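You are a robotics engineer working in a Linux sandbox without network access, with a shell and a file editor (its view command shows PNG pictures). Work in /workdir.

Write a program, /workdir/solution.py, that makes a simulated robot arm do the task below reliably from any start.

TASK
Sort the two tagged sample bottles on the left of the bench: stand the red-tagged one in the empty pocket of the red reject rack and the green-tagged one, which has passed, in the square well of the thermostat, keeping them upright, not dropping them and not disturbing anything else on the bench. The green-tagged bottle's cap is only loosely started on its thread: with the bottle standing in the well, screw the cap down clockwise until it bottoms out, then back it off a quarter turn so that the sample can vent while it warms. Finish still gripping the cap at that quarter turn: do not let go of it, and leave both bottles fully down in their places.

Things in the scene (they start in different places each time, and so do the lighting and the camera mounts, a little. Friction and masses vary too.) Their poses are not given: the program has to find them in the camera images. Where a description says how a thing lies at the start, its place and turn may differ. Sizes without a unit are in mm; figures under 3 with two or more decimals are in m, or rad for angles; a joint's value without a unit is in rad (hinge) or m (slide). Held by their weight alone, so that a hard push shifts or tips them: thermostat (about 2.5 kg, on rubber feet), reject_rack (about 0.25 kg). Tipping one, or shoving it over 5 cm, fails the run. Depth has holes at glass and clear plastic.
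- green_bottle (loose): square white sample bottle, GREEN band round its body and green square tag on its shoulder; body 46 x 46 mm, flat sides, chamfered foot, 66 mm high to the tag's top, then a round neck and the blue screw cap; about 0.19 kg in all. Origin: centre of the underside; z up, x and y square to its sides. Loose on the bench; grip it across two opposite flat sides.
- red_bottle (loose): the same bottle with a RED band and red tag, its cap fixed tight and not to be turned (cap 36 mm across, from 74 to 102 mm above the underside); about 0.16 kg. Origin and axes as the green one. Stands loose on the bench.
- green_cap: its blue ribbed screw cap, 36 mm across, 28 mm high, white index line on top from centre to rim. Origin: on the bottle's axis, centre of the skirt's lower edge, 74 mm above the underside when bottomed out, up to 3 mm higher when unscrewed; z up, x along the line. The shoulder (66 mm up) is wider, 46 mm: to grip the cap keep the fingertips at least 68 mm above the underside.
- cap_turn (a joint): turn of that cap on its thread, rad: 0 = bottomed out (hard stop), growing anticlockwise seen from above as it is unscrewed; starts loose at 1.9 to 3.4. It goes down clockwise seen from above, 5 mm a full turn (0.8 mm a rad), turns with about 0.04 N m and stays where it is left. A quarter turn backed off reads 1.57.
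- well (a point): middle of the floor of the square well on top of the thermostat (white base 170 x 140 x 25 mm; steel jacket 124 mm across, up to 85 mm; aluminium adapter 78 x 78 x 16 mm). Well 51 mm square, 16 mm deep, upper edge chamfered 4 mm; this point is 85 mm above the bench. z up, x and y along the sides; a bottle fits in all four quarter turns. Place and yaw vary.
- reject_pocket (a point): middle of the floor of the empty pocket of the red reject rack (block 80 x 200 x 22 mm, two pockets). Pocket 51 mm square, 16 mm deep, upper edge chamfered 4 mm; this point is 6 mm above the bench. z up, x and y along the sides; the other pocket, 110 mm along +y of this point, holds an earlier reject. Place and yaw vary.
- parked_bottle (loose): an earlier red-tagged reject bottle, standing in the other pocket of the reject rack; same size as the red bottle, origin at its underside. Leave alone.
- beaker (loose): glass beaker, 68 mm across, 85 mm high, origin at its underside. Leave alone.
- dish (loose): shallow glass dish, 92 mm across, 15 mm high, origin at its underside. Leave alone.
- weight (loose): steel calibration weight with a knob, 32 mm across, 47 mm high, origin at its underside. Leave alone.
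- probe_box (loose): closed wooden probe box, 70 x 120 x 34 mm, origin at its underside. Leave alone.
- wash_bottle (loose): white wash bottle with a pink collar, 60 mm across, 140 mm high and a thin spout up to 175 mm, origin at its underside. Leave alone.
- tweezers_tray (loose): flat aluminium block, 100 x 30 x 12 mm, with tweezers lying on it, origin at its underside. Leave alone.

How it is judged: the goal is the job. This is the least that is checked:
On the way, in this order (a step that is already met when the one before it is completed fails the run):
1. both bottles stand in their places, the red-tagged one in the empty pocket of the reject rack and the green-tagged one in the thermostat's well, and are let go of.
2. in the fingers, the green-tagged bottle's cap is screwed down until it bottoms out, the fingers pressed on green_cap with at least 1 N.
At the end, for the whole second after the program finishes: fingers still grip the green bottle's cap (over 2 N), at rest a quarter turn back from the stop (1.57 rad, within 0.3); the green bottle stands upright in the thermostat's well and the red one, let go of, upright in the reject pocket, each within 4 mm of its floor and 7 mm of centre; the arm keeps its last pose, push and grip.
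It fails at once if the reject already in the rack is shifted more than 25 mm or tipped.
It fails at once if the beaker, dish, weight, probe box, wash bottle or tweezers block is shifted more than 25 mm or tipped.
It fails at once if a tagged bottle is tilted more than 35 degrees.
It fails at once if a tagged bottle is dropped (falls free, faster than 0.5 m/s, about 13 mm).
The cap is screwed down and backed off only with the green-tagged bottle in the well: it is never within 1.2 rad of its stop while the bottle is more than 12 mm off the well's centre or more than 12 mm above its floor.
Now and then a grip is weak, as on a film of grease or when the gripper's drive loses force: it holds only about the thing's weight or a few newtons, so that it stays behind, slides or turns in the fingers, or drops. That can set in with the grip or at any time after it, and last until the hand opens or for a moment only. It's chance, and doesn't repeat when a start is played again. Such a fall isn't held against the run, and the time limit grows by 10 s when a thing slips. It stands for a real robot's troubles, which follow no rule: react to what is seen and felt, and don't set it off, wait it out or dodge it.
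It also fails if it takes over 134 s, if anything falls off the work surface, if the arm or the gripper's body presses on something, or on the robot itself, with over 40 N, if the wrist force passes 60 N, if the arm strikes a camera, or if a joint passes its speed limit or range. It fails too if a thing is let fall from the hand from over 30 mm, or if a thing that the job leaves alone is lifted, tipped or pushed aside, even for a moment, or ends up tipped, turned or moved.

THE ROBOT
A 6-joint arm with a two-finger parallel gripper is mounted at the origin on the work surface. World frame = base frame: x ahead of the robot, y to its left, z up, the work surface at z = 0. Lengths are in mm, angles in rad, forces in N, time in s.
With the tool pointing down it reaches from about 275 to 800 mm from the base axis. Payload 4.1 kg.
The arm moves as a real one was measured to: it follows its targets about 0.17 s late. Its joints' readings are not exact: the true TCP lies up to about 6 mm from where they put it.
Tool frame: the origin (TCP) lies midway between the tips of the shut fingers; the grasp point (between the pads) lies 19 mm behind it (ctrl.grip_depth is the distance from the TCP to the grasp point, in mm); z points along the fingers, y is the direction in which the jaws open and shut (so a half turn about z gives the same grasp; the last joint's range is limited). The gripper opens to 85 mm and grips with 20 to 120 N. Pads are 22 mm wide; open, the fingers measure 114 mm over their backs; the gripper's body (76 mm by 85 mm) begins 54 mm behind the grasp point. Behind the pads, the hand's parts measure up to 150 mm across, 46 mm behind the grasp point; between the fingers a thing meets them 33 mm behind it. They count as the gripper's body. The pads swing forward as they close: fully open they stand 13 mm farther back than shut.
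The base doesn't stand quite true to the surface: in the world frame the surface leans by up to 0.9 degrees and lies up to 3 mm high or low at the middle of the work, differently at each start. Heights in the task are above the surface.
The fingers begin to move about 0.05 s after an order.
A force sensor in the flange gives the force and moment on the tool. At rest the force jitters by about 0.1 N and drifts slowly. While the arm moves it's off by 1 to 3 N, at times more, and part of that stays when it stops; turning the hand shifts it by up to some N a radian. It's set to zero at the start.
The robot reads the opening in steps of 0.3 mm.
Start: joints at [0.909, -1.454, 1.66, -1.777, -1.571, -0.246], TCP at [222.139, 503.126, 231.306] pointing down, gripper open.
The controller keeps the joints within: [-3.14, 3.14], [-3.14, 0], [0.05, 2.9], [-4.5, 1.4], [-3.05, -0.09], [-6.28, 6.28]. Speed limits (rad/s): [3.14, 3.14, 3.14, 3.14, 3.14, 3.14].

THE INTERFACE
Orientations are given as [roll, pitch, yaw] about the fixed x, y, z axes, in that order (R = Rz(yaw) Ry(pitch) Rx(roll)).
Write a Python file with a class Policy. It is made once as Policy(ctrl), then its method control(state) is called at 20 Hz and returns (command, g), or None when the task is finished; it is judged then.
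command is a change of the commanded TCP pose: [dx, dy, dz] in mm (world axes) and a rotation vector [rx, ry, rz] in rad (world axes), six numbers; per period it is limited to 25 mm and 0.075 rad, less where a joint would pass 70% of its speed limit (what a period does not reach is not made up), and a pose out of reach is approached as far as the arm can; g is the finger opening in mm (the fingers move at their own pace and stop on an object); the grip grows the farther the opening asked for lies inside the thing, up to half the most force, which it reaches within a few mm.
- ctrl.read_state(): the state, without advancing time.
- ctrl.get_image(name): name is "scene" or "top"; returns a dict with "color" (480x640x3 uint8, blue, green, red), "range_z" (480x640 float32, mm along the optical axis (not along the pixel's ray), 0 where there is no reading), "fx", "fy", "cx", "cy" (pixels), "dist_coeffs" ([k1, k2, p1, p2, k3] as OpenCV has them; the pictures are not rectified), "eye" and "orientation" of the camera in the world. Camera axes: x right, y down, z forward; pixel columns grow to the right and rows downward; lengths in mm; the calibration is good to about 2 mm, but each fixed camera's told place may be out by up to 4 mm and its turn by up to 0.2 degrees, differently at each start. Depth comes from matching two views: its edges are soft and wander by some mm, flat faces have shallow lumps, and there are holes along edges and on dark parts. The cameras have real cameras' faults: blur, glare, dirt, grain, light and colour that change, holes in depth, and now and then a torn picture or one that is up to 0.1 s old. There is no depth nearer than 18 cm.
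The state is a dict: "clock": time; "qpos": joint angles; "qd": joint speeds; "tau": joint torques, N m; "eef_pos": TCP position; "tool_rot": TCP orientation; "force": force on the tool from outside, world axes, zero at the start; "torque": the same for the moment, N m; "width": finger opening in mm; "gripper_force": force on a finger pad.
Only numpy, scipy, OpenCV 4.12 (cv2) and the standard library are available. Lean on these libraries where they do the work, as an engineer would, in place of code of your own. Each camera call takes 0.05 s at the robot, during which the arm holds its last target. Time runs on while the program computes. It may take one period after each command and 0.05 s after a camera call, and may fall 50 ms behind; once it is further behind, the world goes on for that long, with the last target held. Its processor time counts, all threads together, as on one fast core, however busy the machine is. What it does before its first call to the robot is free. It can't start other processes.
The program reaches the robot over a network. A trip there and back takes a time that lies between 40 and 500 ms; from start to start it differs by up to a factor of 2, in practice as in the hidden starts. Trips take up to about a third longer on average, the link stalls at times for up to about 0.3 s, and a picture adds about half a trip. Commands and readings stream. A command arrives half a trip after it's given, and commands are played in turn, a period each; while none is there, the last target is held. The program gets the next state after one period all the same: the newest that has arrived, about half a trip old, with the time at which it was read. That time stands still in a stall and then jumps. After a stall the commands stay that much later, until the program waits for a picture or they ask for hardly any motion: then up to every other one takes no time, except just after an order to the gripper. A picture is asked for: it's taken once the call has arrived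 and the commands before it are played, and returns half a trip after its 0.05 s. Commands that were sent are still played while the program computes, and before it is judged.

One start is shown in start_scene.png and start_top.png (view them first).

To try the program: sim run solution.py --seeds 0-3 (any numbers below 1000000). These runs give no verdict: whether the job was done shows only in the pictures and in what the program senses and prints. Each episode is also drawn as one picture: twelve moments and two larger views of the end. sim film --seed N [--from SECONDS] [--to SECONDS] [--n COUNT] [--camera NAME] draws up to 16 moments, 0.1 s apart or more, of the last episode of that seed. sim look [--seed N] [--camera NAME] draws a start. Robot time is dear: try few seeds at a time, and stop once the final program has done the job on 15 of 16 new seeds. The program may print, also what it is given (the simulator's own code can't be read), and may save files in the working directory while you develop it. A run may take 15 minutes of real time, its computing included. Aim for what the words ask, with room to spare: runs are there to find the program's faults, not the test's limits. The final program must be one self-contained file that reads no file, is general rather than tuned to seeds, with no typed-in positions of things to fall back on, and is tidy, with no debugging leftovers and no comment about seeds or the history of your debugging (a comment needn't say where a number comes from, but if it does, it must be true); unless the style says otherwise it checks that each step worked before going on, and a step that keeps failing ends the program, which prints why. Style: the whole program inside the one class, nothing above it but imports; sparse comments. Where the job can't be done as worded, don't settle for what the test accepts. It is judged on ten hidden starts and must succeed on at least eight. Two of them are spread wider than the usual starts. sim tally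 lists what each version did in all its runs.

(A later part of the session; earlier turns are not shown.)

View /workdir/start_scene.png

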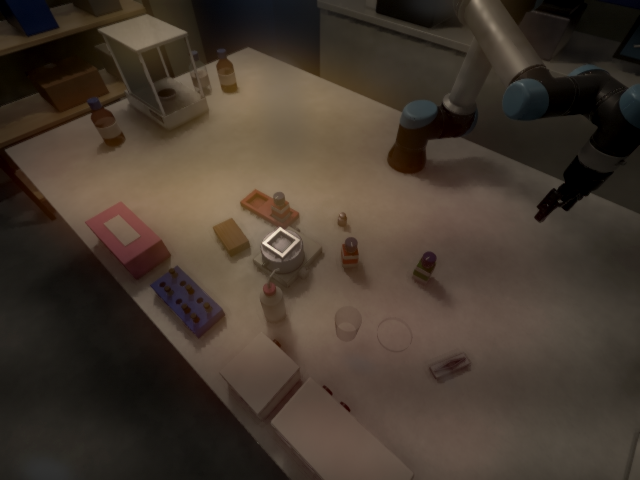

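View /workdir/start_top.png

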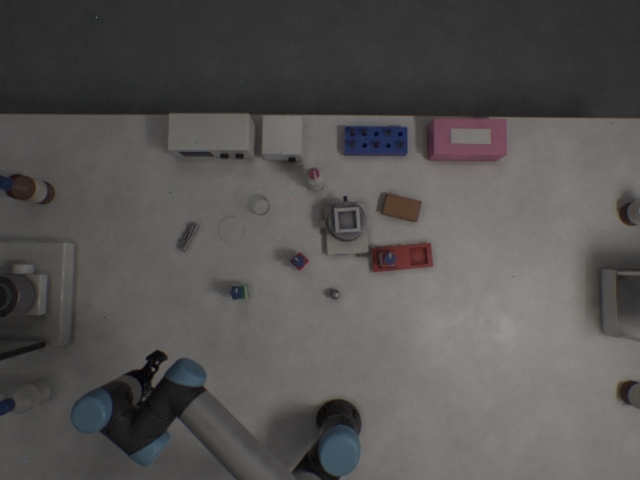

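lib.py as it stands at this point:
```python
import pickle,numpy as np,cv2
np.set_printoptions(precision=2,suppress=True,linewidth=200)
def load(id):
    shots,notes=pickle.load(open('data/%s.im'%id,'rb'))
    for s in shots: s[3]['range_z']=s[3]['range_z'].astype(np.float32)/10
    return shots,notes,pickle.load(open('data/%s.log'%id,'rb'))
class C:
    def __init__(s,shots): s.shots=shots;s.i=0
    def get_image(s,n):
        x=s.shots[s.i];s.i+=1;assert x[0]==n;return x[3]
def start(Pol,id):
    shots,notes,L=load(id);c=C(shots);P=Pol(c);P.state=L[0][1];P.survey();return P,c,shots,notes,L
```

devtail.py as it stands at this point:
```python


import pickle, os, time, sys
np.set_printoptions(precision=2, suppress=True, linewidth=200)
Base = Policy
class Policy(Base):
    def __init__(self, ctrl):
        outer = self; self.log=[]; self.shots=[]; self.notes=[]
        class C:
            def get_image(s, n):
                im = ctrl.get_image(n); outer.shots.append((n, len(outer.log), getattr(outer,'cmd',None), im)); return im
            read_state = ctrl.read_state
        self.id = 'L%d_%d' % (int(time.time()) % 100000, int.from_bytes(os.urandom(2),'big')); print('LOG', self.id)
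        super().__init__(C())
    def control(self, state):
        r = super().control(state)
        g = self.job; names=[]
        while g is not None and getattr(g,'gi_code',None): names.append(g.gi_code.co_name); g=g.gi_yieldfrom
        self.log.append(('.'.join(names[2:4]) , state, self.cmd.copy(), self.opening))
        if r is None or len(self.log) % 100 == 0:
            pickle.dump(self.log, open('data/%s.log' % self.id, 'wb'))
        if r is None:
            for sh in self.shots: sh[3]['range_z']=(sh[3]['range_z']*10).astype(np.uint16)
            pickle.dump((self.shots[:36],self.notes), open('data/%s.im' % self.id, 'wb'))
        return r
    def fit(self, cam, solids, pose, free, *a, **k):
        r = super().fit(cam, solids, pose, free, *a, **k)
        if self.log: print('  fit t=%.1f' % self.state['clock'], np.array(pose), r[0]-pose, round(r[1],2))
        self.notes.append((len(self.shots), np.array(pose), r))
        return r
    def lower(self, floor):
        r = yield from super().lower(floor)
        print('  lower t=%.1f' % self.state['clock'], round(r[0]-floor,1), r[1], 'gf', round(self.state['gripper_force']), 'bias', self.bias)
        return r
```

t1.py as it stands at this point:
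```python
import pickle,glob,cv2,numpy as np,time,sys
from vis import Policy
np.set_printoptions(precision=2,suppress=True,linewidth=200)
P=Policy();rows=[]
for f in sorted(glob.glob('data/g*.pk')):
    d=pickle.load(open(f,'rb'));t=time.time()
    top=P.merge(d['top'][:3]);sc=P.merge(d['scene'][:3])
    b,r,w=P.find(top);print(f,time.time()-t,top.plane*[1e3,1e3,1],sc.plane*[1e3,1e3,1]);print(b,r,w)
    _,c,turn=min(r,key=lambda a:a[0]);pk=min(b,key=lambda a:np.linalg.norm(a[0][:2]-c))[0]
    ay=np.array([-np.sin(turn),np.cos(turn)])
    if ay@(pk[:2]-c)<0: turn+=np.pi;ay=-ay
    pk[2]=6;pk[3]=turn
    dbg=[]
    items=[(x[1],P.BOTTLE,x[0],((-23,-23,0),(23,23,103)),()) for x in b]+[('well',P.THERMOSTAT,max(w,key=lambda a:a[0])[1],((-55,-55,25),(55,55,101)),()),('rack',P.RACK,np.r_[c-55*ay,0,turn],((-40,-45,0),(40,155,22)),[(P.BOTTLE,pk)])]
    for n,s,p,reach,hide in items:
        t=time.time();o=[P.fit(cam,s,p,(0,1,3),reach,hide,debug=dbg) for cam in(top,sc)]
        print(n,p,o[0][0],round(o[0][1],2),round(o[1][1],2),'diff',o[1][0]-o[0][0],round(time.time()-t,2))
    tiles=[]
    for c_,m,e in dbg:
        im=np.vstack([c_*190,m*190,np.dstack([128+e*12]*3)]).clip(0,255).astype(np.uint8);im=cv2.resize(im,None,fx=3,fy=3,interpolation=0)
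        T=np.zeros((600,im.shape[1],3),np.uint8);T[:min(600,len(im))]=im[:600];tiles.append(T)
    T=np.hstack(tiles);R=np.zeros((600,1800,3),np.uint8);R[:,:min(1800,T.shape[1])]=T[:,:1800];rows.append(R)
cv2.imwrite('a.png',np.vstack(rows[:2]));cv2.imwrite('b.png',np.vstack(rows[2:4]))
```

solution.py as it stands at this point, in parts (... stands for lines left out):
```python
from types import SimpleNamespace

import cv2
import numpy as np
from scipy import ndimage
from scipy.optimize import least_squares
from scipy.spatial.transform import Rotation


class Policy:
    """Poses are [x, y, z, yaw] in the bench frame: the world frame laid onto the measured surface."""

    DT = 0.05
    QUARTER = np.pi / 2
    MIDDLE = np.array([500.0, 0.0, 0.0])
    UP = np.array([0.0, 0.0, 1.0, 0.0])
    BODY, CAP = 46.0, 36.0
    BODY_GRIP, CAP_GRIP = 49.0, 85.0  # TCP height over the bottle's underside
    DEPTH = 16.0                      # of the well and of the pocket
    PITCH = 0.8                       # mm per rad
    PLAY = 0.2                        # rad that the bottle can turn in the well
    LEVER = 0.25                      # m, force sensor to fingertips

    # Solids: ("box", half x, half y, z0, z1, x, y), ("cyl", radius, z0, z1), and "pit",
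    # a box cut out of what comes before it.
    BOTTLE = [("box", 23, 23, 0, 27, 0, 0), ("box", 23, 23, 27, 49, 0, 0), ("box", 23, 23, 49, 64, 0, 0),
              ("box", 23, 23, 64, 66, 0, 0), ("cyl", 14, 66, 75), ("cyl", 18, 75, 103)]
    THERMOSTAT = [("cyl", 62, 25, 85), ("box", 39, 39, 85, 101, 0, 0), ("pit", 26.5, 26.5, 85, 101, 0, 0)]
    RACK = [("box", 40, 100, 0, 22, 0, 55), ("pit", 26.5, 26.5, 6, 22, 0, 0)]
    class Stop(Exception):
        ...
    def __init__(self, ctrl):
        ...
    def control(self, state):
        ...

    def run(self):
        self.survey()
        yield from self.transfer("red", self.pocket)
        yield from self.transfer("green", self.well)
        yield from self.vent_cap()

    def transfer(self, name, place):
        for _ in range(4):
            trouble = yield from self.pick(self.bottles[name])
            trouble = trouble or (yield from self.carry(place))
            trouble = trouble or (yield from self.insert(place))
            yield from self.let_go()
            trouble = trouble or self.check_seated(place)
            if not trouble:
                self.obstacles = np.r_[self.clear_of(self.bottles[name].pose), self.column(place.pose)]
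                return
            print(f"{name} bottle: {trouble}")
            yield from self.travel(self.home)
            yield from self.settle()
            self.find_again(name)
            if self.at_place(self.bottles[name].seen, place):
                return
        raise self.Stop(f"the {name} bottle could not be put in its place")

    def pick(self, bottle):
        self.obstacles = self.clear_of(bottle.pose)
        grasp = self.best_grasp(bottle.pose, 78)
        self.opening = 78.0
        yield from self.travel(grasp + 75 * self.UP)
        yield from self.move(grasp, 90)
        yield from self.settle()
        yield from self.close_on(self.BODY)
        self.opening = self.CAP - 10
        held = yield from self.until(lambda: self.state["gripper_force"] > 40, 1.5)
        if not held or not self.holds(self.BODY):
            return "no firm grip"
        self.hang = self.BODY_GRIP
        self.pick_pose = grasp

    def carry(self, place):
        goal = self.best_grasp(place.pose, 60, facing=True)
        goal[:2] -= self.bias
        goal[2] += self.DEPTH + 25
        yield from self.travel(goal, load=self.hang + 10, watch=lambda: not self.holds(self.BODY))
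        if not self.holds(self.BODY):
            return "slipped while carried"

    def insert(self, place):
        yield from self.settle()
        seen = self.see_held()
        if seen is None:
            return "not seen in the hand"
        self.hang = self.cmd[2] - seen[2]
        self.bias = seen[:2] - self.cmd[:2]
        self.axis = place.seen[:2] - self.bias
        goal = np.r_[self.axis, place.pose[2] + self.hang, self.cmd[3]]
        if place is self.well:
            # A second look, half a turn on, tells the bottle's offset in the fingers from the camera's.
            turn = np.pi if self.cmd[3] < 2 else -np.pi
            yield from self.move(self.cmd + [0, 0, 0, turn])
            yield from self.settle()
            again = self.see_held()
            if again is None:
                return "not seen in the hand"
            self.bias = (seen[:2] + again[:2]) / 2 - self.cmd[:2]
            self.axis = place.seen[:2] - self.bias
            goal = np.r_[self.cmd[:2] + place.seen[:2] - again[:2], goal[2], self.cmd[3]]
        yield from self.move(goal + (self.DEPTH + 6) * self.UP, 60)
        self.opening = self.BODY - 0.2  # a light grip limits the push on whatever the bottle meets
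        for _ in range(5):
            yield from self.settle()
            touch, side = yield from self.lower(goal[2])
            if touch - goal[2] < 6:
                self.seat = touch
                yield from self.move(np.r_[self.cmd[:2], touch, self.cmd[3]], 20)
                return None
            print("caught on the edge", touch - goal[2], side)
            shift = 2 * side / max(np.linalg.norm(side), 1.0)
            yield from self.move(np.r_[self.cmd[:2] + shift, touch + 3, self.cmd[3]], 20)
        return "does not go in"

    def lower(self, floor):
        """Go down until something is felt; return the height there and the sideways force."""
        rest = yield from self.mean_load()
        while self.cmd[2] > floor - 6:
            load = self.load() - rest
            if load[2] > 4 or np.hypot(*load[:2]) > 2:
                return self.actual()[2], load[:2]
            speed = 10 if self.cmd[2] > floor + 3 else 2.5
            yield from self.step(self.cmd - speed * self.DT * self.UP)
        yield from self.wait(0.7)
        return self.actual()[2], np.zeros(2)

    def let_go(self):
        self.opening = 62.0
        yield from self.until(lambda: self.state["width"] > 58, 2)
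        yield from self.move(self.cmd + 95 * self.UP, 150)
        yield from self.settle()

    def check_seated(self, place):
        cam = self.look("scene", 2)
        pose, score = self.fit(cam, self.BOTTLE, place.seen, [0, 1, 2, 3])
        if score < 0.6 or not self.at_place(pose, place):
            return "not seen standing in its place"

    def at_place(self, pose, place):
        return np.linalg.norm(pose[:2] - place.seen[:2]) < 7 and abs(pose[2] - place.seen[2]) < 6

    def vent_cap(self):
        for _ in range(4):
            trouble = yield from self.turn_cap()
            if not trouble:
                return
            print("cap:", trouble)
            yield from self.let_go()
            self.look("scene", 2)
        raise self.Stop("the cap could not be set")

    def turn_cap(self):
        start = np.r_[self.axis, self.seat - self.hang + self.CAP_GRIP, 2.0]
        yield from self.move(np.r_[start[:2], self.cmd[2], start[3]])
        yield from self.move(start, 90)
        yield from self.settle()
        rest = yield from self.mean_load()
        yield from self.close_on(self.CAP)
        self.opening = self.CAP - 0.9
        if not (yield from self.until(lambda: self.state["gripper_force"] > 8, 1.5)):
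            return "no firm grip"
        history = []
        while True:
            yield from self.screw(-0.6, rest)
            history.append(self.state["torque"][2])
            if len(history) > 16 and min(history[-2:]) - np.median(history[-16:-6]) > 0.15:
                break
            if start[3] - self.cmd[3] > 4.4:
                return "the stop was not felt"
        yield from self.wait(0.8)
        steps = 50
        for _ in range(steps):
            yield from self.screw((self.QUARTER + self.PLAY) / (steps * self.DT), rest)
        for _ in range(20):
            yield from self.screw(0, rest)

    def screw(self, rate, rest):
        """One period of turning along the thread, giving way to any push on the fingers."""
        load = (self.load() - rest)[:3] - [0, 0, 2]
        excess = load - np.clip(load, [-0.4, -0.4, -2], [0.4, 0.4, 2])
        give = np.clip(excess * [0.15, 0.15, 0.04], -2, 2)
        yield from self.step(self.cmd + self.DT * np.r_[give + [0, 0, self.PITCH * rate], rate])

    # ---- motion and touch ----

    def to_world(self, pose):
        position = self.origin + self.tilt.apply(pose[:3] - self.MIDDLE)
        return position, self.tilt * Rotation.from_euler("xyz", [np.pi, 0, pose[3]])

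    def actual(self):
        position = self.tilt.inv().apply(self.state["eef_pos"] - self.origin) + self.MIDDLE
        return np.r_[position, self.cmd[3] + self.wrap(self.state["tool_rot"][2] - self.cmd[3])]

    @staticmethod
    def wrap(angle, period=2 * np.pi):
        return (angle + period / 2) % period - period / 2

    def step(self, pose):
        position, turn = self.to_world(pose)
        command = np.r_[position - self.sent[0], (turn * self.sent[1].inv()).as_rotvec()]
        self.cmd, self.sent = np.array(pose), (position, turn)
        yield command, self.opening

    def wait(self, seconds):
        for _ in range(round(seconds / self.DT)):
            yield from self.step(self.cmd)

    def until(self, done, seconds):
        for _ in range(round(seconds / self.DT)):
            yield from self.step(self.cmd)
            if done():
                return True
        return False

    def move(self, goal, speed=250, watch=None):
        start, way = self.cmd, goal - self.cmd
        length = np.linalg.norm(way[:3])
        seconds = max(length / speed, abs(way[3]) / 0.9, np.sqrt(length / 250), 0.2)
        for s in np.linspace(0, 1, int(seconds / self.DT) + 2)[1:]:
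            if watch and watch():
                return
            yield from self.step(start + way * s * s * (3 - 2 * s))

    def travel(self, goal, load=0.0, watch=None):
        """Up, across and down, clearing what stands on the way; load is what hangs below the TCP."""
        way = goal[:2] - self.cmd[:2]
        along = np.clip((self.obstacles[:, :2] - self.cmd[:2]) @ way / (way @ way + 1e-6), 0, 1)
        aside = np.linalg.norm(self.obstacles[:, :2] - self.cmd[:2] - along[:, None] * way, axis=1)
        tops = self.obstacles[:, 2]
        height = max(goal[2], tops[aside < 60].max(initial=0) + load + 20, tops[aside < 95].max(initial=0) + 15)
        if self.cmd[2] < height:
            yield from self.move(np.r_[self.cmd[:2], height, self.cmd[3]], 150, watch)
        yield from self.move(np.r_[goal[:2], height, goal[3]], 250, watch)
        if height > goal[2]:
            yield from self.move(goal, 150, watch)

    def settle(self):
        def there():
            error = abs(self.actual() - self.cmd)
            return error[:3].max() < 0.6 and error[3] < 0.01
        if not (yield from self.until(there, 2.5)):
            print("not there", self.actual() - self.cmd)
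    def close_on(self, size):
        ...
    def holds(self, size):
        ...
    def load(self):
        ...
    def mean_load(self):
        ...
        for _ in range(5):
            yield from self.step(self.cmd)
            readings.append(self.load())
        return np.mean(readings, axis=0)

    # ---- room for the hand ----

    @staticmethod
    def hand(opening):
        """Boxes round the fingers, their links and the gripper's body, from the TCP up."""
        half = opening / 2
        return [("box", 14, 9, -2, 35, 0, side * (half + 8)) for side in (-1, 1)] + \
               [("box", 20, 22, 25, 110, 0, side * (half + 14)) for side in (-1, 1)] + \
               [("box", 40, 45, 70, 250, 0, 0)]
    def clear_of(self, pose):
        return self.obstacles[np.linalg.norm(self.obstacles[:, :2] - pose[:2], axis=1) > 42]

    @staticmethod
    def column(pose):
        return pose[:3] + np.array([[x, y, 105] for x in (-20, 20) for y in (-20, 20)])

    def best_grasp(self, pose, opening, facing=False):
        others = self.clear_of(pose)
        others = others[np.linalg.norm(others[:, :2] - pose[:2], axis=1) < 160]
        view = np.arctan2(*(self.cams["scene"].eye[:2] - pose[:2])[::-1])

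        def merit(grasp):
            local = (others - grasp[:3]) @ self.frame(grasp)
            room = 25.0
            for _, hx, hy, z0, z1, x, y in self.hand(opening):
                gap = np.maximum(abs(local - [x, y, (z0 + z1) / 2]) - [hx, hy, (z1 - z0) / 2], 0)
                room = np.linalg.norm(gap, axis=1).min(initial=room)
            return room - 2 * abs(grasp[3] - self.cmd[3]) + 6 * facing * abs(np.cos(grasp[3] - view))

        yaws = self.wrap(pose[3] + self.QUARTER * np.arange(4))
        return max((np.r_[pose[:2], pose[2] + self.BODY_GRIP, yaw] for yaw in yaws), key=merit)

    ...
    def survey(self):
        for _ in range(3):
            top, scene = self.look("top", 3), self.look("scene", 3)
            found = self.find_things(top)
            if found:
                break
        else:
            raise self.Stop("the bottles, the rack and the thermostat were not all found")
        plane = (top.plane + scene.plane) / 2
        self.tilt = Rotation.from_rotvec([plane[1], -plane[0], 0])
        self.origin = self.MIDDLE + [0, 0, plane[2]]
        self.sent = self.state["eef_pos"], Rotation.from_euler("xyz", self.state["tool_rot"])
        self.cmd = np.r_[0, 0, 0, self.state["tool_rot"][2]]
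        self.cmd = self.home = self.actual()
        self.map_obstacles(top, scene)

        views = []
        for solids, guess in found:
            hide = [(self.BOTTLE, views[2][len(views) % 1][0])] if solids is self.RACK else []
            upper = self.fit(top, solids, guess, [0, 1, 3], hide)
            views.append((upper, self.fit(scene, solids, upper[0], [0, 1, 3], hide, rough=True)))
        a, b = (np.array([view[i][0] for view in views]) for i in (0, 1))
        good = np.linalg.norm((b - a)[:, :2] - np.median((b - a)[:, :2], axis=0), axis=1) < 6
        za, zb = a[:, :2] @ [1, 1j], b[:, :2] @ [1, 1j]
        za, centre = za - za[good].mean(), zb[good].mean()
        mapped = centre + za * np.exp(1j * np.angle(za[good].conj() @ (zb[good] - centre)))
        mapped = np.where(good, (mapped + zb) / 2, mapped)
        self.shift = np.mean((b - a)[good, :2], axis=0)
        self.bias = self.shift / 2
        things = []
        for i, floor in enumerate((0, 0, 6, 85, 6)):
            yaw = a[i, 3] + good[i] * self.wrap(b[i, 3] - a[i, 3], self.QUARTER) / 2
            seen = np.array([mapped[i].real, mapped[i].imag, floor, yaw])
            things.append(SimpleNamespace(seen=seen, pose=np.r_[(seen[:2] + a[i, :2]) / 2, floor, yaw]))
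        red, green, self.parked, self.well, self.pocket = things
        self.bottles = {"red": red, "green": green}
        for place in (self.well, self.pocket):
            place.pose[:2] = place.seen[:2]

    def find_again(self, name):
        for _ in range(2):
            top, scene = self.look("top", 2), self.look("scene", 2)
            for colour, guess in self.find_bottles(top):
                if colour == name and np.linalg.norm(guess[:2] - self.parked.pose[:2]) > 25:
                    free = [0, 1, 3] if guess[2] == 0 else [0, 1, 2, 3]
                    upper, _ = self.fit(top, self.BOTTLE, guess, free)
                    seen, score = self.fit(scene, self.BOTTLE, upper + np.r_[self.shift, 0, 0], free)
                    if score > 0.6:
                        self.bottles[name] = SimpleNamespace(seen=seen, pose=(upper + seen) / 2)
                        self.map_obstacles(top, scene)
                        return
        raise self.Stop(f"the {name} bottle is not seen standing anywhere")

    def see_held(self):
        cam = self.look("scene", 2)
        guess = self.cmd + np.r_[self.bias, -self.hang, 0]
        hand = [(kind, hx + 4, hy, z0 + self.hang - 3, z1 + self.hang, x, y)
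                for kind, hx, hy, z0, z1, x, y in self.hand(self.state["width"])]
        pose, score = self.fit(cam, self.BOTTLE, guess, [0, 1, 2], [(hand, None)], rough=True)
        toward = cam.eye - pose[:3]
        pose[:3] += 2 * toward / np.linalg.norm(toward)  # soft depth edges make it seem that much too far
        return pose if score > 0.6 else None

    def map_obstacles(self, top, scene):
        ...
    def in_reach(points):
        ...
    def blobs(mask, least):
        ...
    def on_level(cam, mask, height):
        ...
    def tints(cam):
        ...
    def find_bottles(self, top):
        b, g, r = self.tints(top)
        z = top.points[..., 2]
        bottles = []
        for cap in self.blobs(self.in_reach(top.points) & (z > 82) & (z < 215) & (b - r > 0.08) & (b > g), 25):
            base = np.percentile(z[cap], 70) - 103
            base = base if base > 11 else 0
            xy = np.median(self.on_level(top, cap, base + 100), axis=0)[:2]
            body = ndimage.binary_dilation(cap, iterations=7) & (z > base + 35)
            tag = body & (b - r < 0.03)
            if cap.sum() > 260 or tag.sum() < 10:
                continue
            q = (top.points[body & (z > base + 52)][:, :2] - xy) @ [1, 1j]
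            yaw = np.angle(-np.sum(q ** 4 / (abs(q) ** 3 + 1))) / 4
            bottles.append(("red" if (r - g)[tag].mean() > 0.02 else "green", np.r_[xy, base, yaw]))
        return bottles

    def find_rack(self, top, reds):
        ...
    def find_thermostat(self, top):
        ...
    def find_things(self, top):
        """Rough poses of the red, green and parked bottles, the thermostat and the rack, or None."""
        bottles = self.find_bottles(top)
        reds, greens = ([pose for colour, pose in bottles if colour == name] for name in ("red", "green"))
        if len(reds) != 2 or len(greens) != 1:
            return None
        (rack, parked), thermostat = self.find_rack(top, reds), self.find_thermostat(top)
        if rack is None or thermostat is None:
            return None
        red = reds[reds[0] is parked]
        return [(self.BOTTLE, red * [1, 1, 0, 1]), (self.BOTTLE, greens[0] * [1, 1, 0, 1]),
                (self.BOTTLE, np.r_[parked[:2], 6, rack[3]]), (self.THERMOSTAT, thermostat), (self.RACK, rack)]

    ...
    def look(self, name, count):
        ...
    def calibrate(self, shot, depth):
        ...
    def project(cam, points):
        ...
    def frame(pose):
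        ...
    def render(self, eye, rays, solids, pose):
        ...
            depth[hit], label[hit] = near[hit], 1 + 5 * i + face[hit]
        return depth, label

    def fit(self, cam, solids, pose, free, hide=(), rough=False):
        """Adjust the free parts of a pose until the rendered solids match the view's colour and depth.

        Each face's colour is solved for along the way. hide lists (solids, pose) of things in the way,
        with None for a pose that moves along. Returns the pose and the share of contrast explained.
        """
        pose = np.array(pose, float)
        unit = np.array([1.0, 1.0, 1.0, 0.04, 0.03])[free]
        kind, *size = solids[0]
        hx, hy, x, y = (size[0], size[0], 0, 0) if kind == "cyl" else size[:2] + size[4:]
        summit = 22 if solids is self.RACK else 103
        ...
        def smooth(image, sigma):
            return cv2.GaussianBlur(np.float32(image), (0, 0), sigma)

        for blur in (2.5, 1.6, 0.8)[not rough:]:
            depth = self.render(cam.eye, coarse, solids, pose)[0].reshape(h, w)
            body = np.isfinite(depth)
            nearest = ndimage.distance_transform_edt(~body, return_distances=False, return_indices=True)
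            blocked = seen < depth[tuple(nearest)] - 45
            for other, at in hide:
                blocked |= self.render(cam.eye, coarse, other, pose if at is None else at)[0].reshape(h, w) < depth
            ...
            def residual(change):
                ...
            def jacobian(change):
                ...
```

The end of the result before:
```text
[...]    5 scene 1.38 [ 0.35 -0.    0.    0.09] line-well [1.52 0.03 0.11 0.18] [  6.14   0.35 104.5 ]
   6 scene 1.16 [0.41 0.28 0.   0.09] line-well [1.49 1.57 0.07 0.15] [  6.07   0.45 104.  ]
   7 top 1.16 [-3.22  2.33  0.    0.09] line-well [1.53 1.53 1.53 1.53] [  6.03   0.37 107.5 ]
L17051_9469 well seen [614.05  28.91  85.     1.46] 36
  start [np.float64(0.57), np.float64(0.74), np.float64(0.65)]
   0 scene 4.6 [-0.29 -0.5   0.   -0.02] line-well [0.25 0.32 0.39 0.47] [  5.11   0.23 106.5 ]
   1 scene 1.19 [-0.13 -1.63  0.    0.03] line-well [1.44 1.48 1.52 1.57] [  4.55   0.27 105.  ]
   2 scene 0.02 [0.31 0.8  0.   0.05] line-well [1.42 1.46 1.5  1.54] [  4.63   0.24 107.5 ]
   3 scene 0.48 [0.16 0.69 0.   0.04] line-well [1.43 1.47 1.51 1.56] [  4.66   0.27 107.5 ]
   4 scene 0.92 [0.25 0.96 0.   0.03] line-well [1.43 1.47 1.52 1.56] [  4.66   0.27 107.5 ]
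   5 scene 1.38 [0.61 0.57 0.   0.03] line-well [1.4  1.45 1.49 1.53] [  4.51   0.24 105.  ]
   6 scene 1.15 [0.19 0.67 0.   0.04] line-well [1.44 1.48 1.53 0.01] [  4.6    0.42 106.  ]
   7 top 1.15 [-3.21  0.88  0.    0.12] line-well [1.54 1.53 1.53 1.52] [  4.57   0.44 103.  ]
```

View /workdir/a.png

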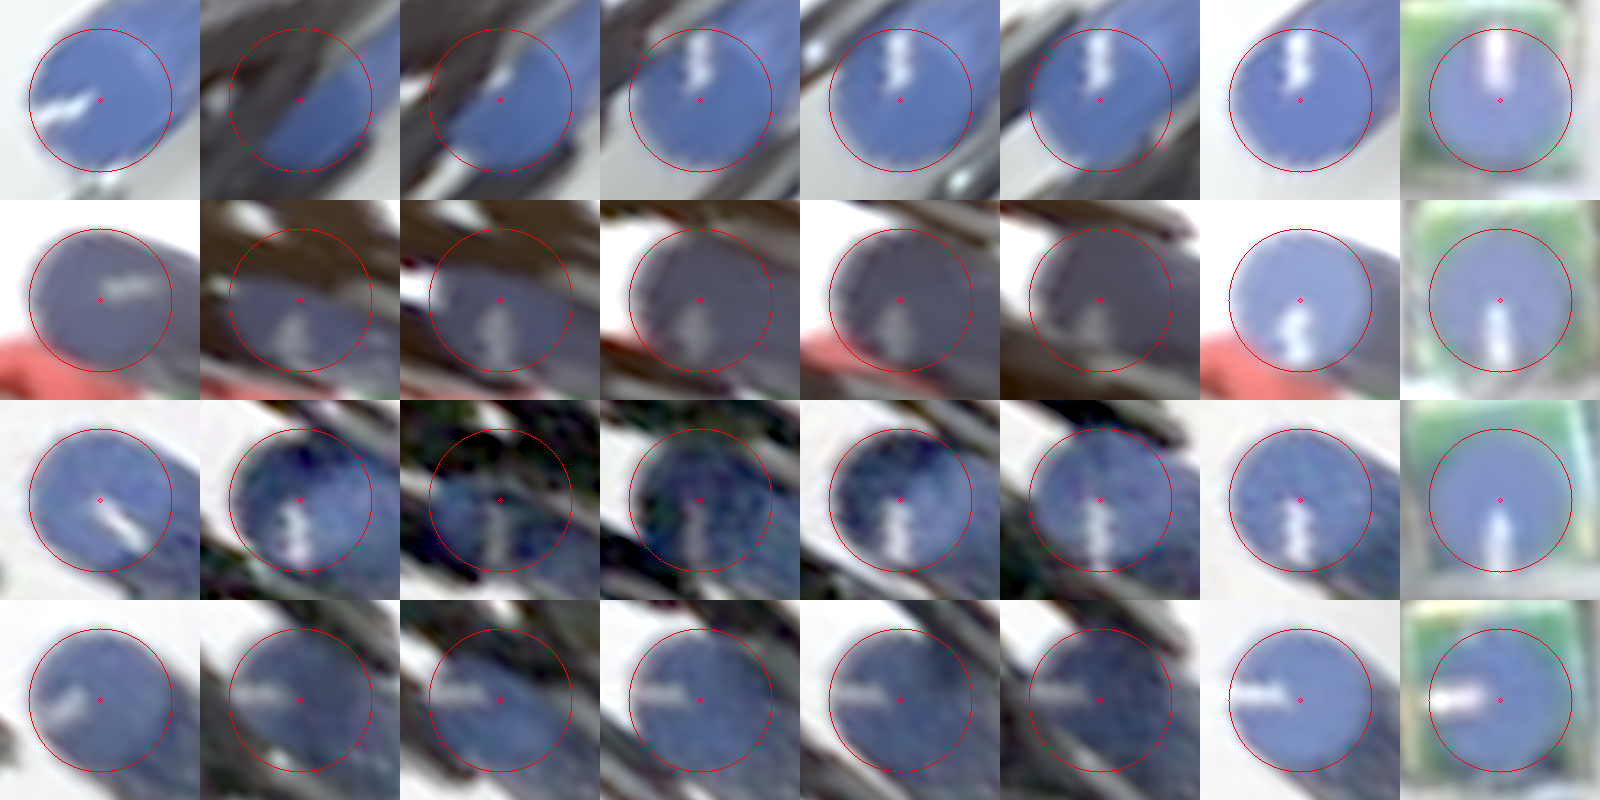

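```bash
cd /workdir; export OMP_NUM_THREADS=1 OPENBLAS_NUM_THREADS=1; cat > t8.py <<'E'
from lib import *
from solution import Policy
import sys
D=[]
for id in ['L17051_42744','L17051_9947','L17051_12622','L17051_9469']:
    P,c,shots,notes,L=start(Policy,id)
    groups=[]
    for i,s in enumerate(shots):
        if groups and groups[-1][1]==s[1] and groups[-1][2]==s[0]: groups[-1][3]+=1
        else: groups.append([i,s[1],s[0],1])
    for pl,j in((P.pocket,0),(P.well,1)):
        g=[x for x in groups if x[2]=='scene' and x[0]>5 and np.linalg.norm(shots[x[0]][2][:2]-pl.pose[:2])<30]
        c.i=g[j][0];held=P.look('scene',2);ch=shots[g[j][0]][2]
        c.i=g[j+1][0];st=P.look('scene',2);cs=shots[g[j+1][0]][2]-[0,0,95,0]
        p=P.fit(st,P.BOTTLE,pl.seen,[0,1,3])[0]
        truth=np.r_[p[:3]+(ch-cs)[:3],ch[3]];D.append((P,held,ch,truth))
def run(name,free,extra=[],grow=0,model=None):
    E=[]
    for P,cam,ch,truth in D:
        hand=[(k,hx+4+grow,hy+grow,z0+46-grow,z1+49,x,y) for k,hx,hy,z0,z1,x,y in P.hand(45)]+extra
        g=np.r_[truth+[2,2,0,0],0];p,s=P.fit(cam,P.BOTTLE,g,free,[(hand,None)],rough=True);E.append(p-np.r_[truth,0])
    E=np.array(E);print(name,'mean',E.mean(0),'sd',E.std(0),'\n  ',E[:,0],E[:,1],E[:,2])
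run('base',[0,1,2]);run('zfix',[0,1]);run('yaw',[0,1,2,3]);run('lean',[0,1,2,3,4]);run('grow',[0,1,2],grow=4)
run('nocap',[0,1,2],[('cyl',24,72,110)])
E
python3 t8.py
```

```text
base mean [ 0.56 -1.16 -0.96  0.    0.  ] sd [0.74 0.8  0.86 0.   0.  ] 
   [ 0.77 -0.44  0.9   1.06  0.9   0.86 -0.9   1.33] [-1.37  0.12 -1.29 -1.31 -1.75 -0.34 -2.63 -0.69] [-1.97 -0.43  0.82 -1.33 -1.99 -1.08 -1.21 -0.51]
zfix mean [ 0.82 -0.45  0.    0.    0.  ] sd [0.52 0.92 0.   0.   0.  ] 
   [0.89 0.52 0.49 1.23 1.65 0.22 0.18 1.41] [ 0.84  0.22 -1.83 -0.94  0.21  0.17 -1.76 -0.5 ] [0. 0. 0. 0. 0. 0. 0. 0.]
yaw mean [ 0.43 -1.1  -0.94 -0.02  0.  ] sd [0.63 0.78 0.9  0.05 0.  ] 
   [ 0.08  0.16 -0.01  1.12  0.37  1.08 -0.64  1.3 ] [-1.16  0.15 -1.05 -1.41 -1.85 -0.29 -2.46 -0.75] [-2.17 -0.02  0.55 -1.44 -2.09 -0.84 -1.13 -0.4 ]
lean mean [ 0.56 -2.23 -0.7  -0.    0.02] sd [0.86 1.67 0.92 0.04 0.04] 
   [-0.57  0.56  0.59  1.86  0.18  1.11 -0.74  1.45] [-3.76 -1.78 -2.28  0.34 -4.03 -0.2  -4.56 -1.59] [-1.57  0.67  0.73 -2.01 -1.22 -0.99 -0.78 -0.46]
grow mean [ 0.25 -1.05 -1.04  0.    0.  ] sd [0.8  0.9  1.19 0.   0.  ] 
   [-0.86 -0.51  0.93  1.06 -0.32  0.98 -0.46  1.21] [-1.14  0.5  -1.03 -1.08 -2.23 -0.28 -2.43 -0.7 ] [-2.29  0.68  0.74 -1.77 -2.81 -1.12 -0.98 -0.79]
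nocap mean [ 0.63 -1.25 -1.2   0.    0.  ] sd [0.51 0.91 1.19 0.   0.  ] 
   [ 0.76  0.42  0.97  1.06 -0.1   0.84 -0.19  1.31] [-1.38  0.19 -1.28 -1.41 -2.77 -0.35 -2.29 -0.74] [-1.94  0.17  0.86 -2.23 -3.06 -1.33 -0.94 -1.14]
```

```bash
cd /workdir; cat > edit1.py <<'E'
s=open('solution.py').read()
a=s.index("    def transfer(");b=s.index("    # ---- motion and touch")
s=s[:a]+'''    def transfer(self, name, place):
        for _ in range(4):
            trouble = yield from self.pick(self.bottles[name])
            if not trouble:
                trouble = (yield from self.carry(place)) or (yield from self.insert(place))
                if trouble:
                    yield from self.set_down(self.bottles[name].pose)
            yield from self.let_go()
            if not trouble and self.see_seated(place) is not None:
                self.obstacles = np.r_[self.obstacles, place.pose[None, :3] + [0, 0, 105]]
                return
            print(f"{name} bottle: {trouble or 'not seen standing in its place'}")
            yield from self.travel(self.home)
            yield from self.settle()
            self.find_again(name)
            if self.at_place(self.bottles[name].seen, place):
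                return
        raise self.Stop(f"the {name} bottle could not be put in its place")

    def pick(self, bottle):
        self.opening = 78.0
        grasp = self.best_grasp(bottle.pose, self.opening)
        yield from self.travel(grasp + 75 * self.UP)
        yield from self.move(grasp, 90)
        yield from self.settle()
        self.obstacles = self.clear_of(bottle.pose)
        yield from self.close_on(self.BODY)
        self.opening = self.CAP - 10  # so that a sliding bottle is caught by its cap
        if not (yield from self.until(self.firm, 1.6)):
            return "no firm grip"

    def carry(self, place):
        hover = self.best_grasp(place.pose, 62, facing=True) + (self.DEPTH + 25) * self.UP
        hover[:2] -= self.bias
        if not (yield from self.travel(hover, self.BODY_GRIP + 10, lambda: not self.firm())):
            return "the grip gave way"
        yield from self.settle()

    def insert(self, place):
        """Line the bottle up with its place as the scene camera sees both, then lower it in by touch."""
        seen = self.see_held()
        if seen is None:
            return "not seen upright in the hand"
        floor = self.cmd[2] + place.seen[2] - seen[2]
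        self.bias = seen[:2] - self.cmd[:2]
        offset = np.zeros(2)
        if place is self.well and self.firm():
            # A second look, half a turn on, tells the bottle's offset in the fingers from the camera's.
            yaw = self.cmd[3] + (np.pi if self.cmd[3] < 2 else -np.pi)
            yield from self.move(np.r_[place.seen[:2] - self.bias, floor + self.DEPTH + 9, yaw])
            yield from self.settle()
            seen = self.see_held(self.cmd[2] - floor + place.seen[2])
            if seen is None:
                return "not seen upright in the hand"
            offset = (seen[:2] - self.cmd[:2] - self.bias) / 2
            self.bias = self.bias + offset
        height = floor + self.DEPTH + 4
        for _ in range(5):
            yield from self.move(np.r_[place.seen[:2] - self.bias - offset, height, self.cmd[3]], 60)
            yield from self.settle()
            touch, load = yield from self.lower(floor, 10, self.BODY)
            side = np.hypot(*load[:2])
            if not load.any() or (touch < floor + 5 and load[2] > side):
                return None
            self.bias = self.bias - 2 * load[:2] / max(side, 1.0)
            height = touch + 3
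        yield from self.move(self.cmd + 25 * self.UP, 60)
        return "does not go in"

    def lower(self, floor, speed, size):
        """Go down until something is felt; return the height there and the load, which is zero if nothing was."""
        rest = yield from self.mean_load()
        while self.cmd[2] > floor - 5 and self.state["gripper_force"] > 0.5:
            load = self.load() - rest
            if load[2] > 4 or np.hypot(*load[:2]) > 2:
                touch = self.actual()[2]
                yield from self.step(np.r_[self.cmd[:2], touch, self.cmd[3]])
                return touch, load
            if self.state["gripper_force"] > 25:
                self.opening = size - 0.35  # a light grip limits the push on whatever the bottle meets
            yield from self.step(self.cmd - (speed if self.cmd[2] > floor + 3 else 2.5) * self.DT * self.UP)
        return self.cmd[2], np.zeros(3)

    def set_down(self, source):
        """Stand whatever is still in the fingers where it came from, or on the nearest free bit of bench."""
        yield from self.settle()
        width = self.state["width"]
        if width < self.CAP - 4 or self.state["gripper_force"] < 0.5:
            return
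        size, least, most = (self.BODY, self.BODY_GRIP, 70) if width > 41 else (self.CAP, 76, 107)
        self.opening = size - 2.5

        def lost():
            return self.state["gripper_force"] < 0.5

        if np.linalg.norm(self.cmd[:2] - source[:2]) < 3:
            base = source[2]
            yield from self.move(np.r_[self.cmd[:2], min(self.cmd[2], base + most), self.cmd[3]], 120, lost)
        else:
            base = 0
            yield from self.travel(np.r_[self.free_spot(), most, self.cmd[3]], most, lost)
        yield from self.settle()
        yield from self.lower(base + least, 5, size)

    def let_go(self):
        self.opening = 62.0
        if not (yield from self.until(lambda: self.state["width"] > 58, 3)):
            raise self.Stop("the fingers do not open")
        yield from self.move(self.cmd + np.clip(260 - self.cmd[2], 0, 115) * self.UP, 150)
        yield from self.settle()

    def vent_cap(self):
        for attempt in range(4):
            if attempt:
                yield from self.let_go()
            trouble = yield from self.turn_cap()
            if not trouble:
                return
            print("cap:", trouble)
        raise self.Stop("the cap could not be set a quarter turn off its stop")

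    def turn_cap(self):
        # The hand should end with its jaws across the line of sight, to show the index line between them.
        view = self.azimuth(self.well.pose)
        back = self.QUARTER + self.PLAY
        yaw = view + 1.3
        yaw = min(yaw + np.pi, 5.4) if self.cmd[3] > yaw + self.QUARTER else yaw
        grip = np.r_[self.well.seen[:2] - self.bias, self.well.seen[2] + self.CAP_GRIP, yaw]
        self.opening = 62.0
        yield from self.travel(np.r_[grip[:2], max(self.cmd[2], grip[2] + 80), yaw])
        yield from self.settle()
        if self.see_seated(self.well) is None:
            return "the bottle is not seen standing in the well"
        before = self.see_line(105.3)
        yield from self.move(grip, 90)
        turned = yield from self.screw_down()
        askew = self.wrap(view - self.cmd[3] - back, np.pi)
        if turned is not None and abs(askew) > 0.55:
            self.opening = 54.0
            yield from self.until(lambda: self.state["width"] > 50, 2)
            yield from self.move(self.cmd + [0, 0, 1, askew + 0.45])
            if (yield from self.screw_down()) is None:
                turned = None
        if turned is None:
            return "the grip gave way or the stop was not felt"

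        self.opening = self.CAP - 2
        weakest = np.inf
        for rate in [back / (50 * self.DT)] * 50 + [0] * 20:
            yield from self.screw(rate)
            weakest = min(weakest, self.state["gripper_force"])
        self.look("scene", 3)
        after = self.see_line(104.3)
        yield from self.wait(0.2)
        if abs(self.state["width"] - self.CAP) > 4 or self.state["gripper_force"] < 10:
            return "the grip is weak"
        if after is None or before is None:
            if weakest < 9:
                return "the grip gave way while backing off"
            print("cap: index line unclear; the quarter turn rests on the hand's own turn")
            return None
        # At the stop the index line is square with the bottle's sides.
        at_stop = before - turned + self.PLAY / 2
        at_stop -= self.wrap(at_stop - self.well.seen[3], self.QUARTER)
        turn = self.wrap(after - at_stop - 0.06)
        print(f"cap: seen {turn:.2f} rad off its stop")
        if abs(turn - self.QUARTER) > 0.22:
            return "not at the quarter turn"

    def screw_down(self):
        """Grip the cap lightly, so that the pads slip rather than overtighten; return the turn to the stop."""
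        yield from self.settle()
        self.rest = yield from self.mean_load()
        yield from self.close_on(self.CAP)
        self.opening = self.CAP - 0.9
        if not (yield from self.until(lambda: self.state["gripper_force"] > 11, 1.6)):
            return None
        start, torques = self.cmd[3], [self.state["torque"][2]] * 16
        while start - self.cmd[3] < 4.4 and self.state["gripper_force"] > 8:
            yield from self.screw(-0.6)
            torques.append(self.state["torque"][2])
            running = np.median(torques[-18:-8])
            if min(torques[-2:]) > running + 0.16:
                turned = start - self.actual()[3]
                for _ in range(16):
                    yield from self.screw(0)
                if self.state["torque"][2] > running + 0.16:
                    return turned
        return None

    def screw(self, rate):
        """One period of turning along the thread, pressing down a little and giving way to any other push."""
        load = self.load() - self.rest - [0, 0, 3]
        excess = load - np.clip(load, [-0.8, -0.8, -3], [0.8, 0.8, 3])
        give = np.clip(excess * [0.15, 0.15, 0.04], -2, 2)
        yield from self.step(self.cmd + self.DT * np.r_[give + [0, 0, self.PITCH * rate], rate])

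'''+s[b:]
a=s.index("    def move(");b=s.index("    def load(")
s=s[:a]+'''    def move(self, goal, speed=250, abort=None):
        start, way = self.cmd, goal - self.cmd
        length = np.linalg.norm(way[:3])
        seconds = max(length / speed, abs(way[3]) / 0.9, np.sqrt(length / 250))
        for s in np.linspace(0, 1, int(seconds / self.DT) + 2)[1:]:
            if abort and abort():
                return False
            yield from self.step(start + way * s * s * (3 - 2 * s))
        return True

    def travel(self, goal, load=0.0, abort=None):
        """Up, across and down, clearing what stands on the way; load is what hangs below the TCP."""
        way = goal[:2] - self.cmd[:2]
        along = np.clip((self.obstacles[:, :2] - self.cmd[:2]) @ way / (way @ way + 1e-6), 0, 1)
        aside = np.linalg.norm(self.obstacles[:, :2] - self.cmd[:2] - along[:, None] * way, axis=1)
        tops = self.obstacles[:, 2]
        height = max(goal[2], tops[aside < 60].max(initial=0) + load + 20, tops[aside < 95].max(initial=0) + 15)
        up = np.r_[self.cmd[:2], max(height, self.cmd[2]), self.cmd[3]]
        for pose, speed in ((up, 150), (np.r_[goal[:2], height, goal[3]], 250), (goal, 150)):
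            if not (yield from self.move(pose, speed, abort)):
                return False
        return True

    def settle(self):
        def there(slack=1):
            return np.all(abs(self.actual() - self.cmd) < slack * np.array([0.5, 0.5, 0.5, 0.01]))

        if not (yield from self.until(there, 2.5)) and not there(6):
            raise self.Stop("the arm does not reach its target")

    def close_on(self, size):
        while self.opening > size + 1.5:
            self.opening -= 3 if self.opening > size + 18 else 1.5
            yield from self.step(self.cmd)

    def firm(self):
        return abs(self.state["width"] - self.BODY) < 4 and self.state["gripper_force"] > 35

'''+s[b:]
a=s.index("    @staticmethod\n    def column");b=s.index("    def best_grasp")
s=s[:a]+'''    def free_spot(self):
        steps = np.arange(-300, 301, 15)
        spots = self.cmd[:2] + np.stack(np.meshgrid(steps, steps), -1).reshape(-1, 2)
        radius = np.linalg.norm(spots, axis=1)
        spots = spots[(spots[:, 0] > 250) & (radius > 330) & (radius < 700)]
        room = cKDTree(self.obstacles[:, :2]).query(spots)[0]
        return spots[np.argmin(np.linalg.norm(spots - self.cmd[:2], axis=1) - 20 * np.minimum(room, 75))]

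    def azimuth(self, pose):
        dx, dy = self.cams["scene"].eye[:2] - pose[:2]
        return np.arctan2(dy, dx)

'''+s[b:]
s=s.replace('''        view = np.arctan2(*(self.cams["scene"].eye[:2] - pose[:2])[::-1])\n''','''        view = self.azimuth(pose)\n''')
s=s.replace("from scipy.spatial.transform","from scipy.spatial import cKDTree\nfrom scipy.spatial.transform")
s=s.replace("    PLAY = 0.2                        # rad that the bottle can turn in the well","    PLAY = 0.26                       # rad lost on reversing: the bottle turns in the well, the fingers unwind").replace("49.0, 85.0","49.0, 84.0")
a=s.index("    def see_held");b=s.index("    @staticmethod\n    def in_reach")
s=s[:a]+'''    def see_held(self, base=None):
        """The held bottle's pose in the scene camera's terms, or None; base is its expected height."""
        guess = np.r_[self.cmd[:2] + self.bias, self.cmd[2] - self.BODY_GRIP if base is None else base, self.cmd[3]]
        for _ in range(2):
            if abs(self.state["width"] - self.BODY) > 4:
                break
            cam = self.look("scene", 3)
            hand = [(kind, hx + 4, hy, z0 - 3, z1, x, y) for kind, hx, hy, z0, z1, x, y in self.hand(self.BODY - 1)]
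            pose, score = max((self.fit(cam, self.BOTTLE, guess - slid * self.UP, [0, 1, 2],
                                        [(hand, self.BODY_GRIP + slid)], rough=True) for slid in (0, 12)),
                              key=lambda found: found[1])
            if score > 0.75:
                lean = self.fit(cam, self.BOTTLE, np.r_[pose, 0], [0, 1, 2, 4], [(hand, self.BODY_GRIP)])[0][4]
                # Seen between the fingers, a bottle appears a little too far left and too far off.
                pose[:3] += cam.R @ [1.3, 0, -1.1]
                if abs(lean) < 0.16:
                    return pose
        return None

    def see_seated(self, place):
        for _ in range(2):
            pose, score = self.fit(self.look("scene", 3), self.BOTTLE, place.seen, [0, 1, 2, 3])
            if score > 0.7 and self.at_place(pose, place):
                return pose
        return None

    @staticmethod
    def at_place(pose, place):
        return np.linalg.norm(pose[:2] - place.seen[:2]) < 7 and abs(pose[2] - place.seen[2]) < 5

    def see_line(self, height):
        """Direction of the index line on the cap in the well, from the last scene view, or None if unclear."""
        cam = self.cams["scene"]
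        pose, _ = self.fit(cam, self.BOTTLE, self.well.seen, [0, 1, 3])
        angles = np.linspace(0, 2 * np.pi, 120, endpoint=False)
        spokes = np.outer(np.exp(1j * angles), np.arange(3, 15))
        uv = self.project(cam, pose[:3] + np.dstack([spokes.real, spokes.imag, np.full(spokes.shape, height)]))
        white = cv2.remap(cam.color, np.float32(uv).reshape(120, -1, 2), None, cv2.INTER_CUBIC)[..., 1:].mean((1, 2))
        white -= np.median(white)
        off = self.wrap(angles - angles[white.argmax()])
        if white.max() < max(0.08, 2 * white[abs(off) > 0.9].max()):
            return None
        return angles[white.argmax()] + np.average(off, weights=np.maximum(white - 0.6 * white.max(), 0))

    def map_obstacles(self, top, scene):
        solid = top.points[self.in_reach(top.points) & (top.points[..., 2] > 10) & (top.points[..., 2] < 205)]
        tall = scene.points[self.in_reach(scene.points) & (scene.points[..., 2] > 150) & (scene.points[..., 2] < 190)]
        # Glass leaves holes in the depth: broad ones for the beaker, a thin ring for the dish.
        holes = np.isnan(top.depth)
        glass = np.r_[self.on_level(top, ndimage.binary_opening(holes, np.ones((4, 4))), 85),
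                      self.on_level(top, holes & (ndimage.uniform_filter(np.float32(holes), 5) > 0.15), 15)]
        self.obstacles = np.r_[solid, tall, glass[self.in_reach(glass)]]

'''+s[b:]
s=s.replace('''                blocked |= self.render(cam.eye, coarse, other, pose if at is None else at)[0].reshape(h, w) < depth''','''                at = np.r_[pose[:2], pose[2] + at, pose[3]] if np.isscalar(at) else at
                blocked |= self.render(cam.eye, coarse, other, at)[0].reshape(h, w) < depth''')
s=s.replace("with None for a pose that moves along. Returns the pose and the share of contrast explained.","or (solids, height) of ones that move along. Returns the pose and the share of contrast explained.")
s=s.replace("views[2][len(views) % 1][0]","views[2][1][0]")
a=s.index("        views = []");b=s.index("        good = np")
s=s[:a]+'''        a, b = np.zeros((2, len(found), 4))  # poses as the top and the scene camera have them
        for i, (solids, guess) in enumerate(found):
            rack = solids is self.RACK
            a[i], _ = self.fit(top, solids, guess, [0, 1, 3], [(self.BOTTLE, a[2])] * rack)
            b[i], _ = self.fit(scene, solids, a[i], [0, 1, 3], [(self.BOTTLE, b[2])] * rack, rough=True)
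'''+s[b:]
s=s.replace("        good = np.linalg.norm((b - a)[:, :2] - np.median((b - a)[:, :2], axis=0), axis=1) < 6\n","        misfit = np.linalg.norm((b - a)[:, :2] - np.median((b - a)[:, :2], axis=0), axis=1)\n        good = misfit <= max(6, np.median(misfit))\n")
s=s.replace('''            bottles.append(("red" if (r - g)[tag].mean() > 0.02 else "green", np.r_[xy, base, yaw]))
        return bottles
''','''            pose, score = self.fit(top, self.BOTTLE, np.r_[xy, base, yaw], [0, 1, 2, 3] if base else [0, 1, 3])
            bottles.append((score, "red" if (r - g)[tag].mean() > 0.02 else "green", pose))
        return [(colour, pose) for score, colour, pose in sorted(bottles, key=lambda found: -found[0]) if score > 0.5]
''').replace("        if len(reds) != 2 or len(greens) != 1:\n            return None\n","        if len(reds) < 2 or not greens:\n            return None\n").replace("red = reds[reds[0] is parked]","red = next(pose for pose in reds if pose is not parked)")
s=s.replace('''            for colour, guess in self.find_bottles(top):
                if colour == name and np.linalg.norm(guess[:2] - self.parked.pose[:2]) > 25:
                    free = [0, 1, 3] if guess[2] == 0 else [0, 1, 2, 3]
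                    upper, _ = self.fit(top, self.BOTTLE, guess, free)
''','''            for colour, upper in self.find_bottles(top):
                if colour == name and np.linalg.norm(upper[:2] - self.parked.pose[:2]) > 25:
                    free = [0, 1, 2, 3] if upper[2] else [0, 1, 3]
''').replace('''top, scene = self.look("top", 2), self.look("scene", 2)''','''top, scene = self.look("top", 3), self.look("scene", 2)''')
s=s.replace("base = base if base > 11 else 0","base = base if base > 3 and self.on_fixture(top, cap) else 0") if False else s
open('solution.py','w').write(s)
s=open('devtail.py').read()
s=s.replace("def lower(self, floor):","def lower(self, floor, *a):").replace("super().lower(floor)","super().lower(floor, *a)").replace("self.shots[:36]","self.shots[:42]")
s=s.replace("        if self.log: print(","        if self.log and 0: print(")
s+='''    def see_held(self, *a):
        n=len(self.notes); r = super().see_held(*a); print('  held t=%.1f' % self.state['clock'], None if r is None else r-self.cmd, [round(float(x[2][1]),2) for x in self.notes[n:]], self.notes[-1][2][0][4:]); return r
    def see_seated(self, place):
        r = super().see_seated(place); print('  seated t=%.1f' % self.state['clock'], self.notes[-1][2][0]-place.seen, round(self.notes[-1][2][1],2)); return r
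    def screw_down(self):
        r = yield from super().screw_down(); print('  screwed t=%.1f' % self.state['clock'], r, self.cmd); return r
'''
open('devtail.py','w').write(s)
E
python3 edit1.py; export OMP_NUM_THREADS=1 OPENBLAS_NUM_THREADS=1; cat > t9.py <<'E'
from lib import *
import glob,time
from solution import Policy
for f in sorted(glob.glob('data/g*.pk')):
    d=pickle.load(open(f,'rb'));sh=[(n,0,0,im) for n in('top','scene') for im in d[n][:3]]
    P=Policy(C(sh));P.state=d['st'];t=time.time();P.survey();t=time.time()-t
    b,g,r=P.tints(P.cams['top']);uv=[P.project(P.cams['top'],x.pose[:3]+[0,0,103])[0].astype(int) for x in (*P.bottles.values(),P.parked)]
    print(round(t,1),[c for c,p in P.find_bottles(P.cams['top'])],np.array([np.median((b-r)[v-3:v+4,u-3:u+4]) for u,v in uv]),P.bottles['red'].pose,P.bottles['green'].pose,P.well.pose,P.pocket.pose,len(P.obstacles))
    P.cmd=P.well.pose;print('   free',P.free_spot())
E
python3 t9.py
```

```text
2.0 ['red', 'green', 'red'] [0.09 0.11 0.18] [501.43 296.08   0.    -0.3 ] [540.2  125.31   0.    -0.17] [628.92  -5.6   85.     0.09] [ 562.22 -409.44    6.      6.15] 6685
   free [658.92 144.4 ]
2.1 ['red', 'green', 'red'] [0.16 0.15 0.17] [605.86 224.47   0.    -0.33] [454.48 399.72   0.     0.07] [468.09  22.99  85.     1.16] [ 464.97 -391.25    6.      6.1 ] 6766
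   free [ 393.09 -112.01]
1.9 ['red', 'green', 'red'] [0.15 0.12 0.15] [443.02 150.57   0.    -0.16] [453.49 258.28   0.     0.43] [ 533.22 -164.37   85.      1.08] [ 441.72 -407.33    6.      0.09] 6516
   free [608.22 -14.37]
2.0 ['red', 'green', 'red'] [0.11 0.11 0.1 ] [484.78 304.41   0.     0.07] [429.54 115.04   0.    -0.56] [638.43  24.3   85.     0.45] [ 462.68 -294.7     6.      6.25] 6845
   free [608.43 189.3 ]
1.9 ['green', 'red', 'red'] [0.11 0.09 0.12] [503.23 155.25   0.     0.22] [523.96 405.58   0.    -1.22] [671.45  14.95  85.     1.36] [ 527.14 -418.49    6.      6.1 ] 6929
   free [ 656.45 -135.05]
1.9 ['red', 'green', 'red'] [0.15 0.15 0.17] [485.43 293.72   0.     0.28] [388.43 171.73   0.     0.3 ] [633.34  26.35  85.     1.3 ] [ 454.01 -199.23    6.      0.13] 6842
   free [ 603.34 -123.65]
1.9 ['red', 'green', 'red'] [0.14 0.14 0.08] [534.96 462.21   0.    -0.64] [456.64 170.88   0.     0.5 ] [569.8  -42.35  85.     1.15] [ 471.41 -344.24    6.      6.15] 6706
   free [659.8   92.65]
1.9 ['red', 'red', 'green'] [0.16 0.18 0.11] [391.68 297.62   0.     0.35] [490.49 367.32   0.     0.02] [613.97  28.86  85.     1.45] [ 464.6  -343.17    6.      6.22] 6696
   free [ 613.97 -121.14]
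2.0 ['red', 'green', 'red'] [0.16 0.14 0.11] [412.81 398.98   0.     0.  ] [446.05 168.44   0.     0.03] [641.47 -44.53  85.     0.3 ] [ 540.92 -352.83    6.      6.24] 6647
   free [551.47  90.47]
2.0 ['red', 'green', 'red'] [0.13 0.09 0.17] [494.35 283.3    0.    -0.15] [400.27 444.33   0.     0.6 ] [585.39  -7.65  85.     0.28] [ 538.36 -289.25    6.      0.17] 7056
   free [ 645.39 -157.65]
```

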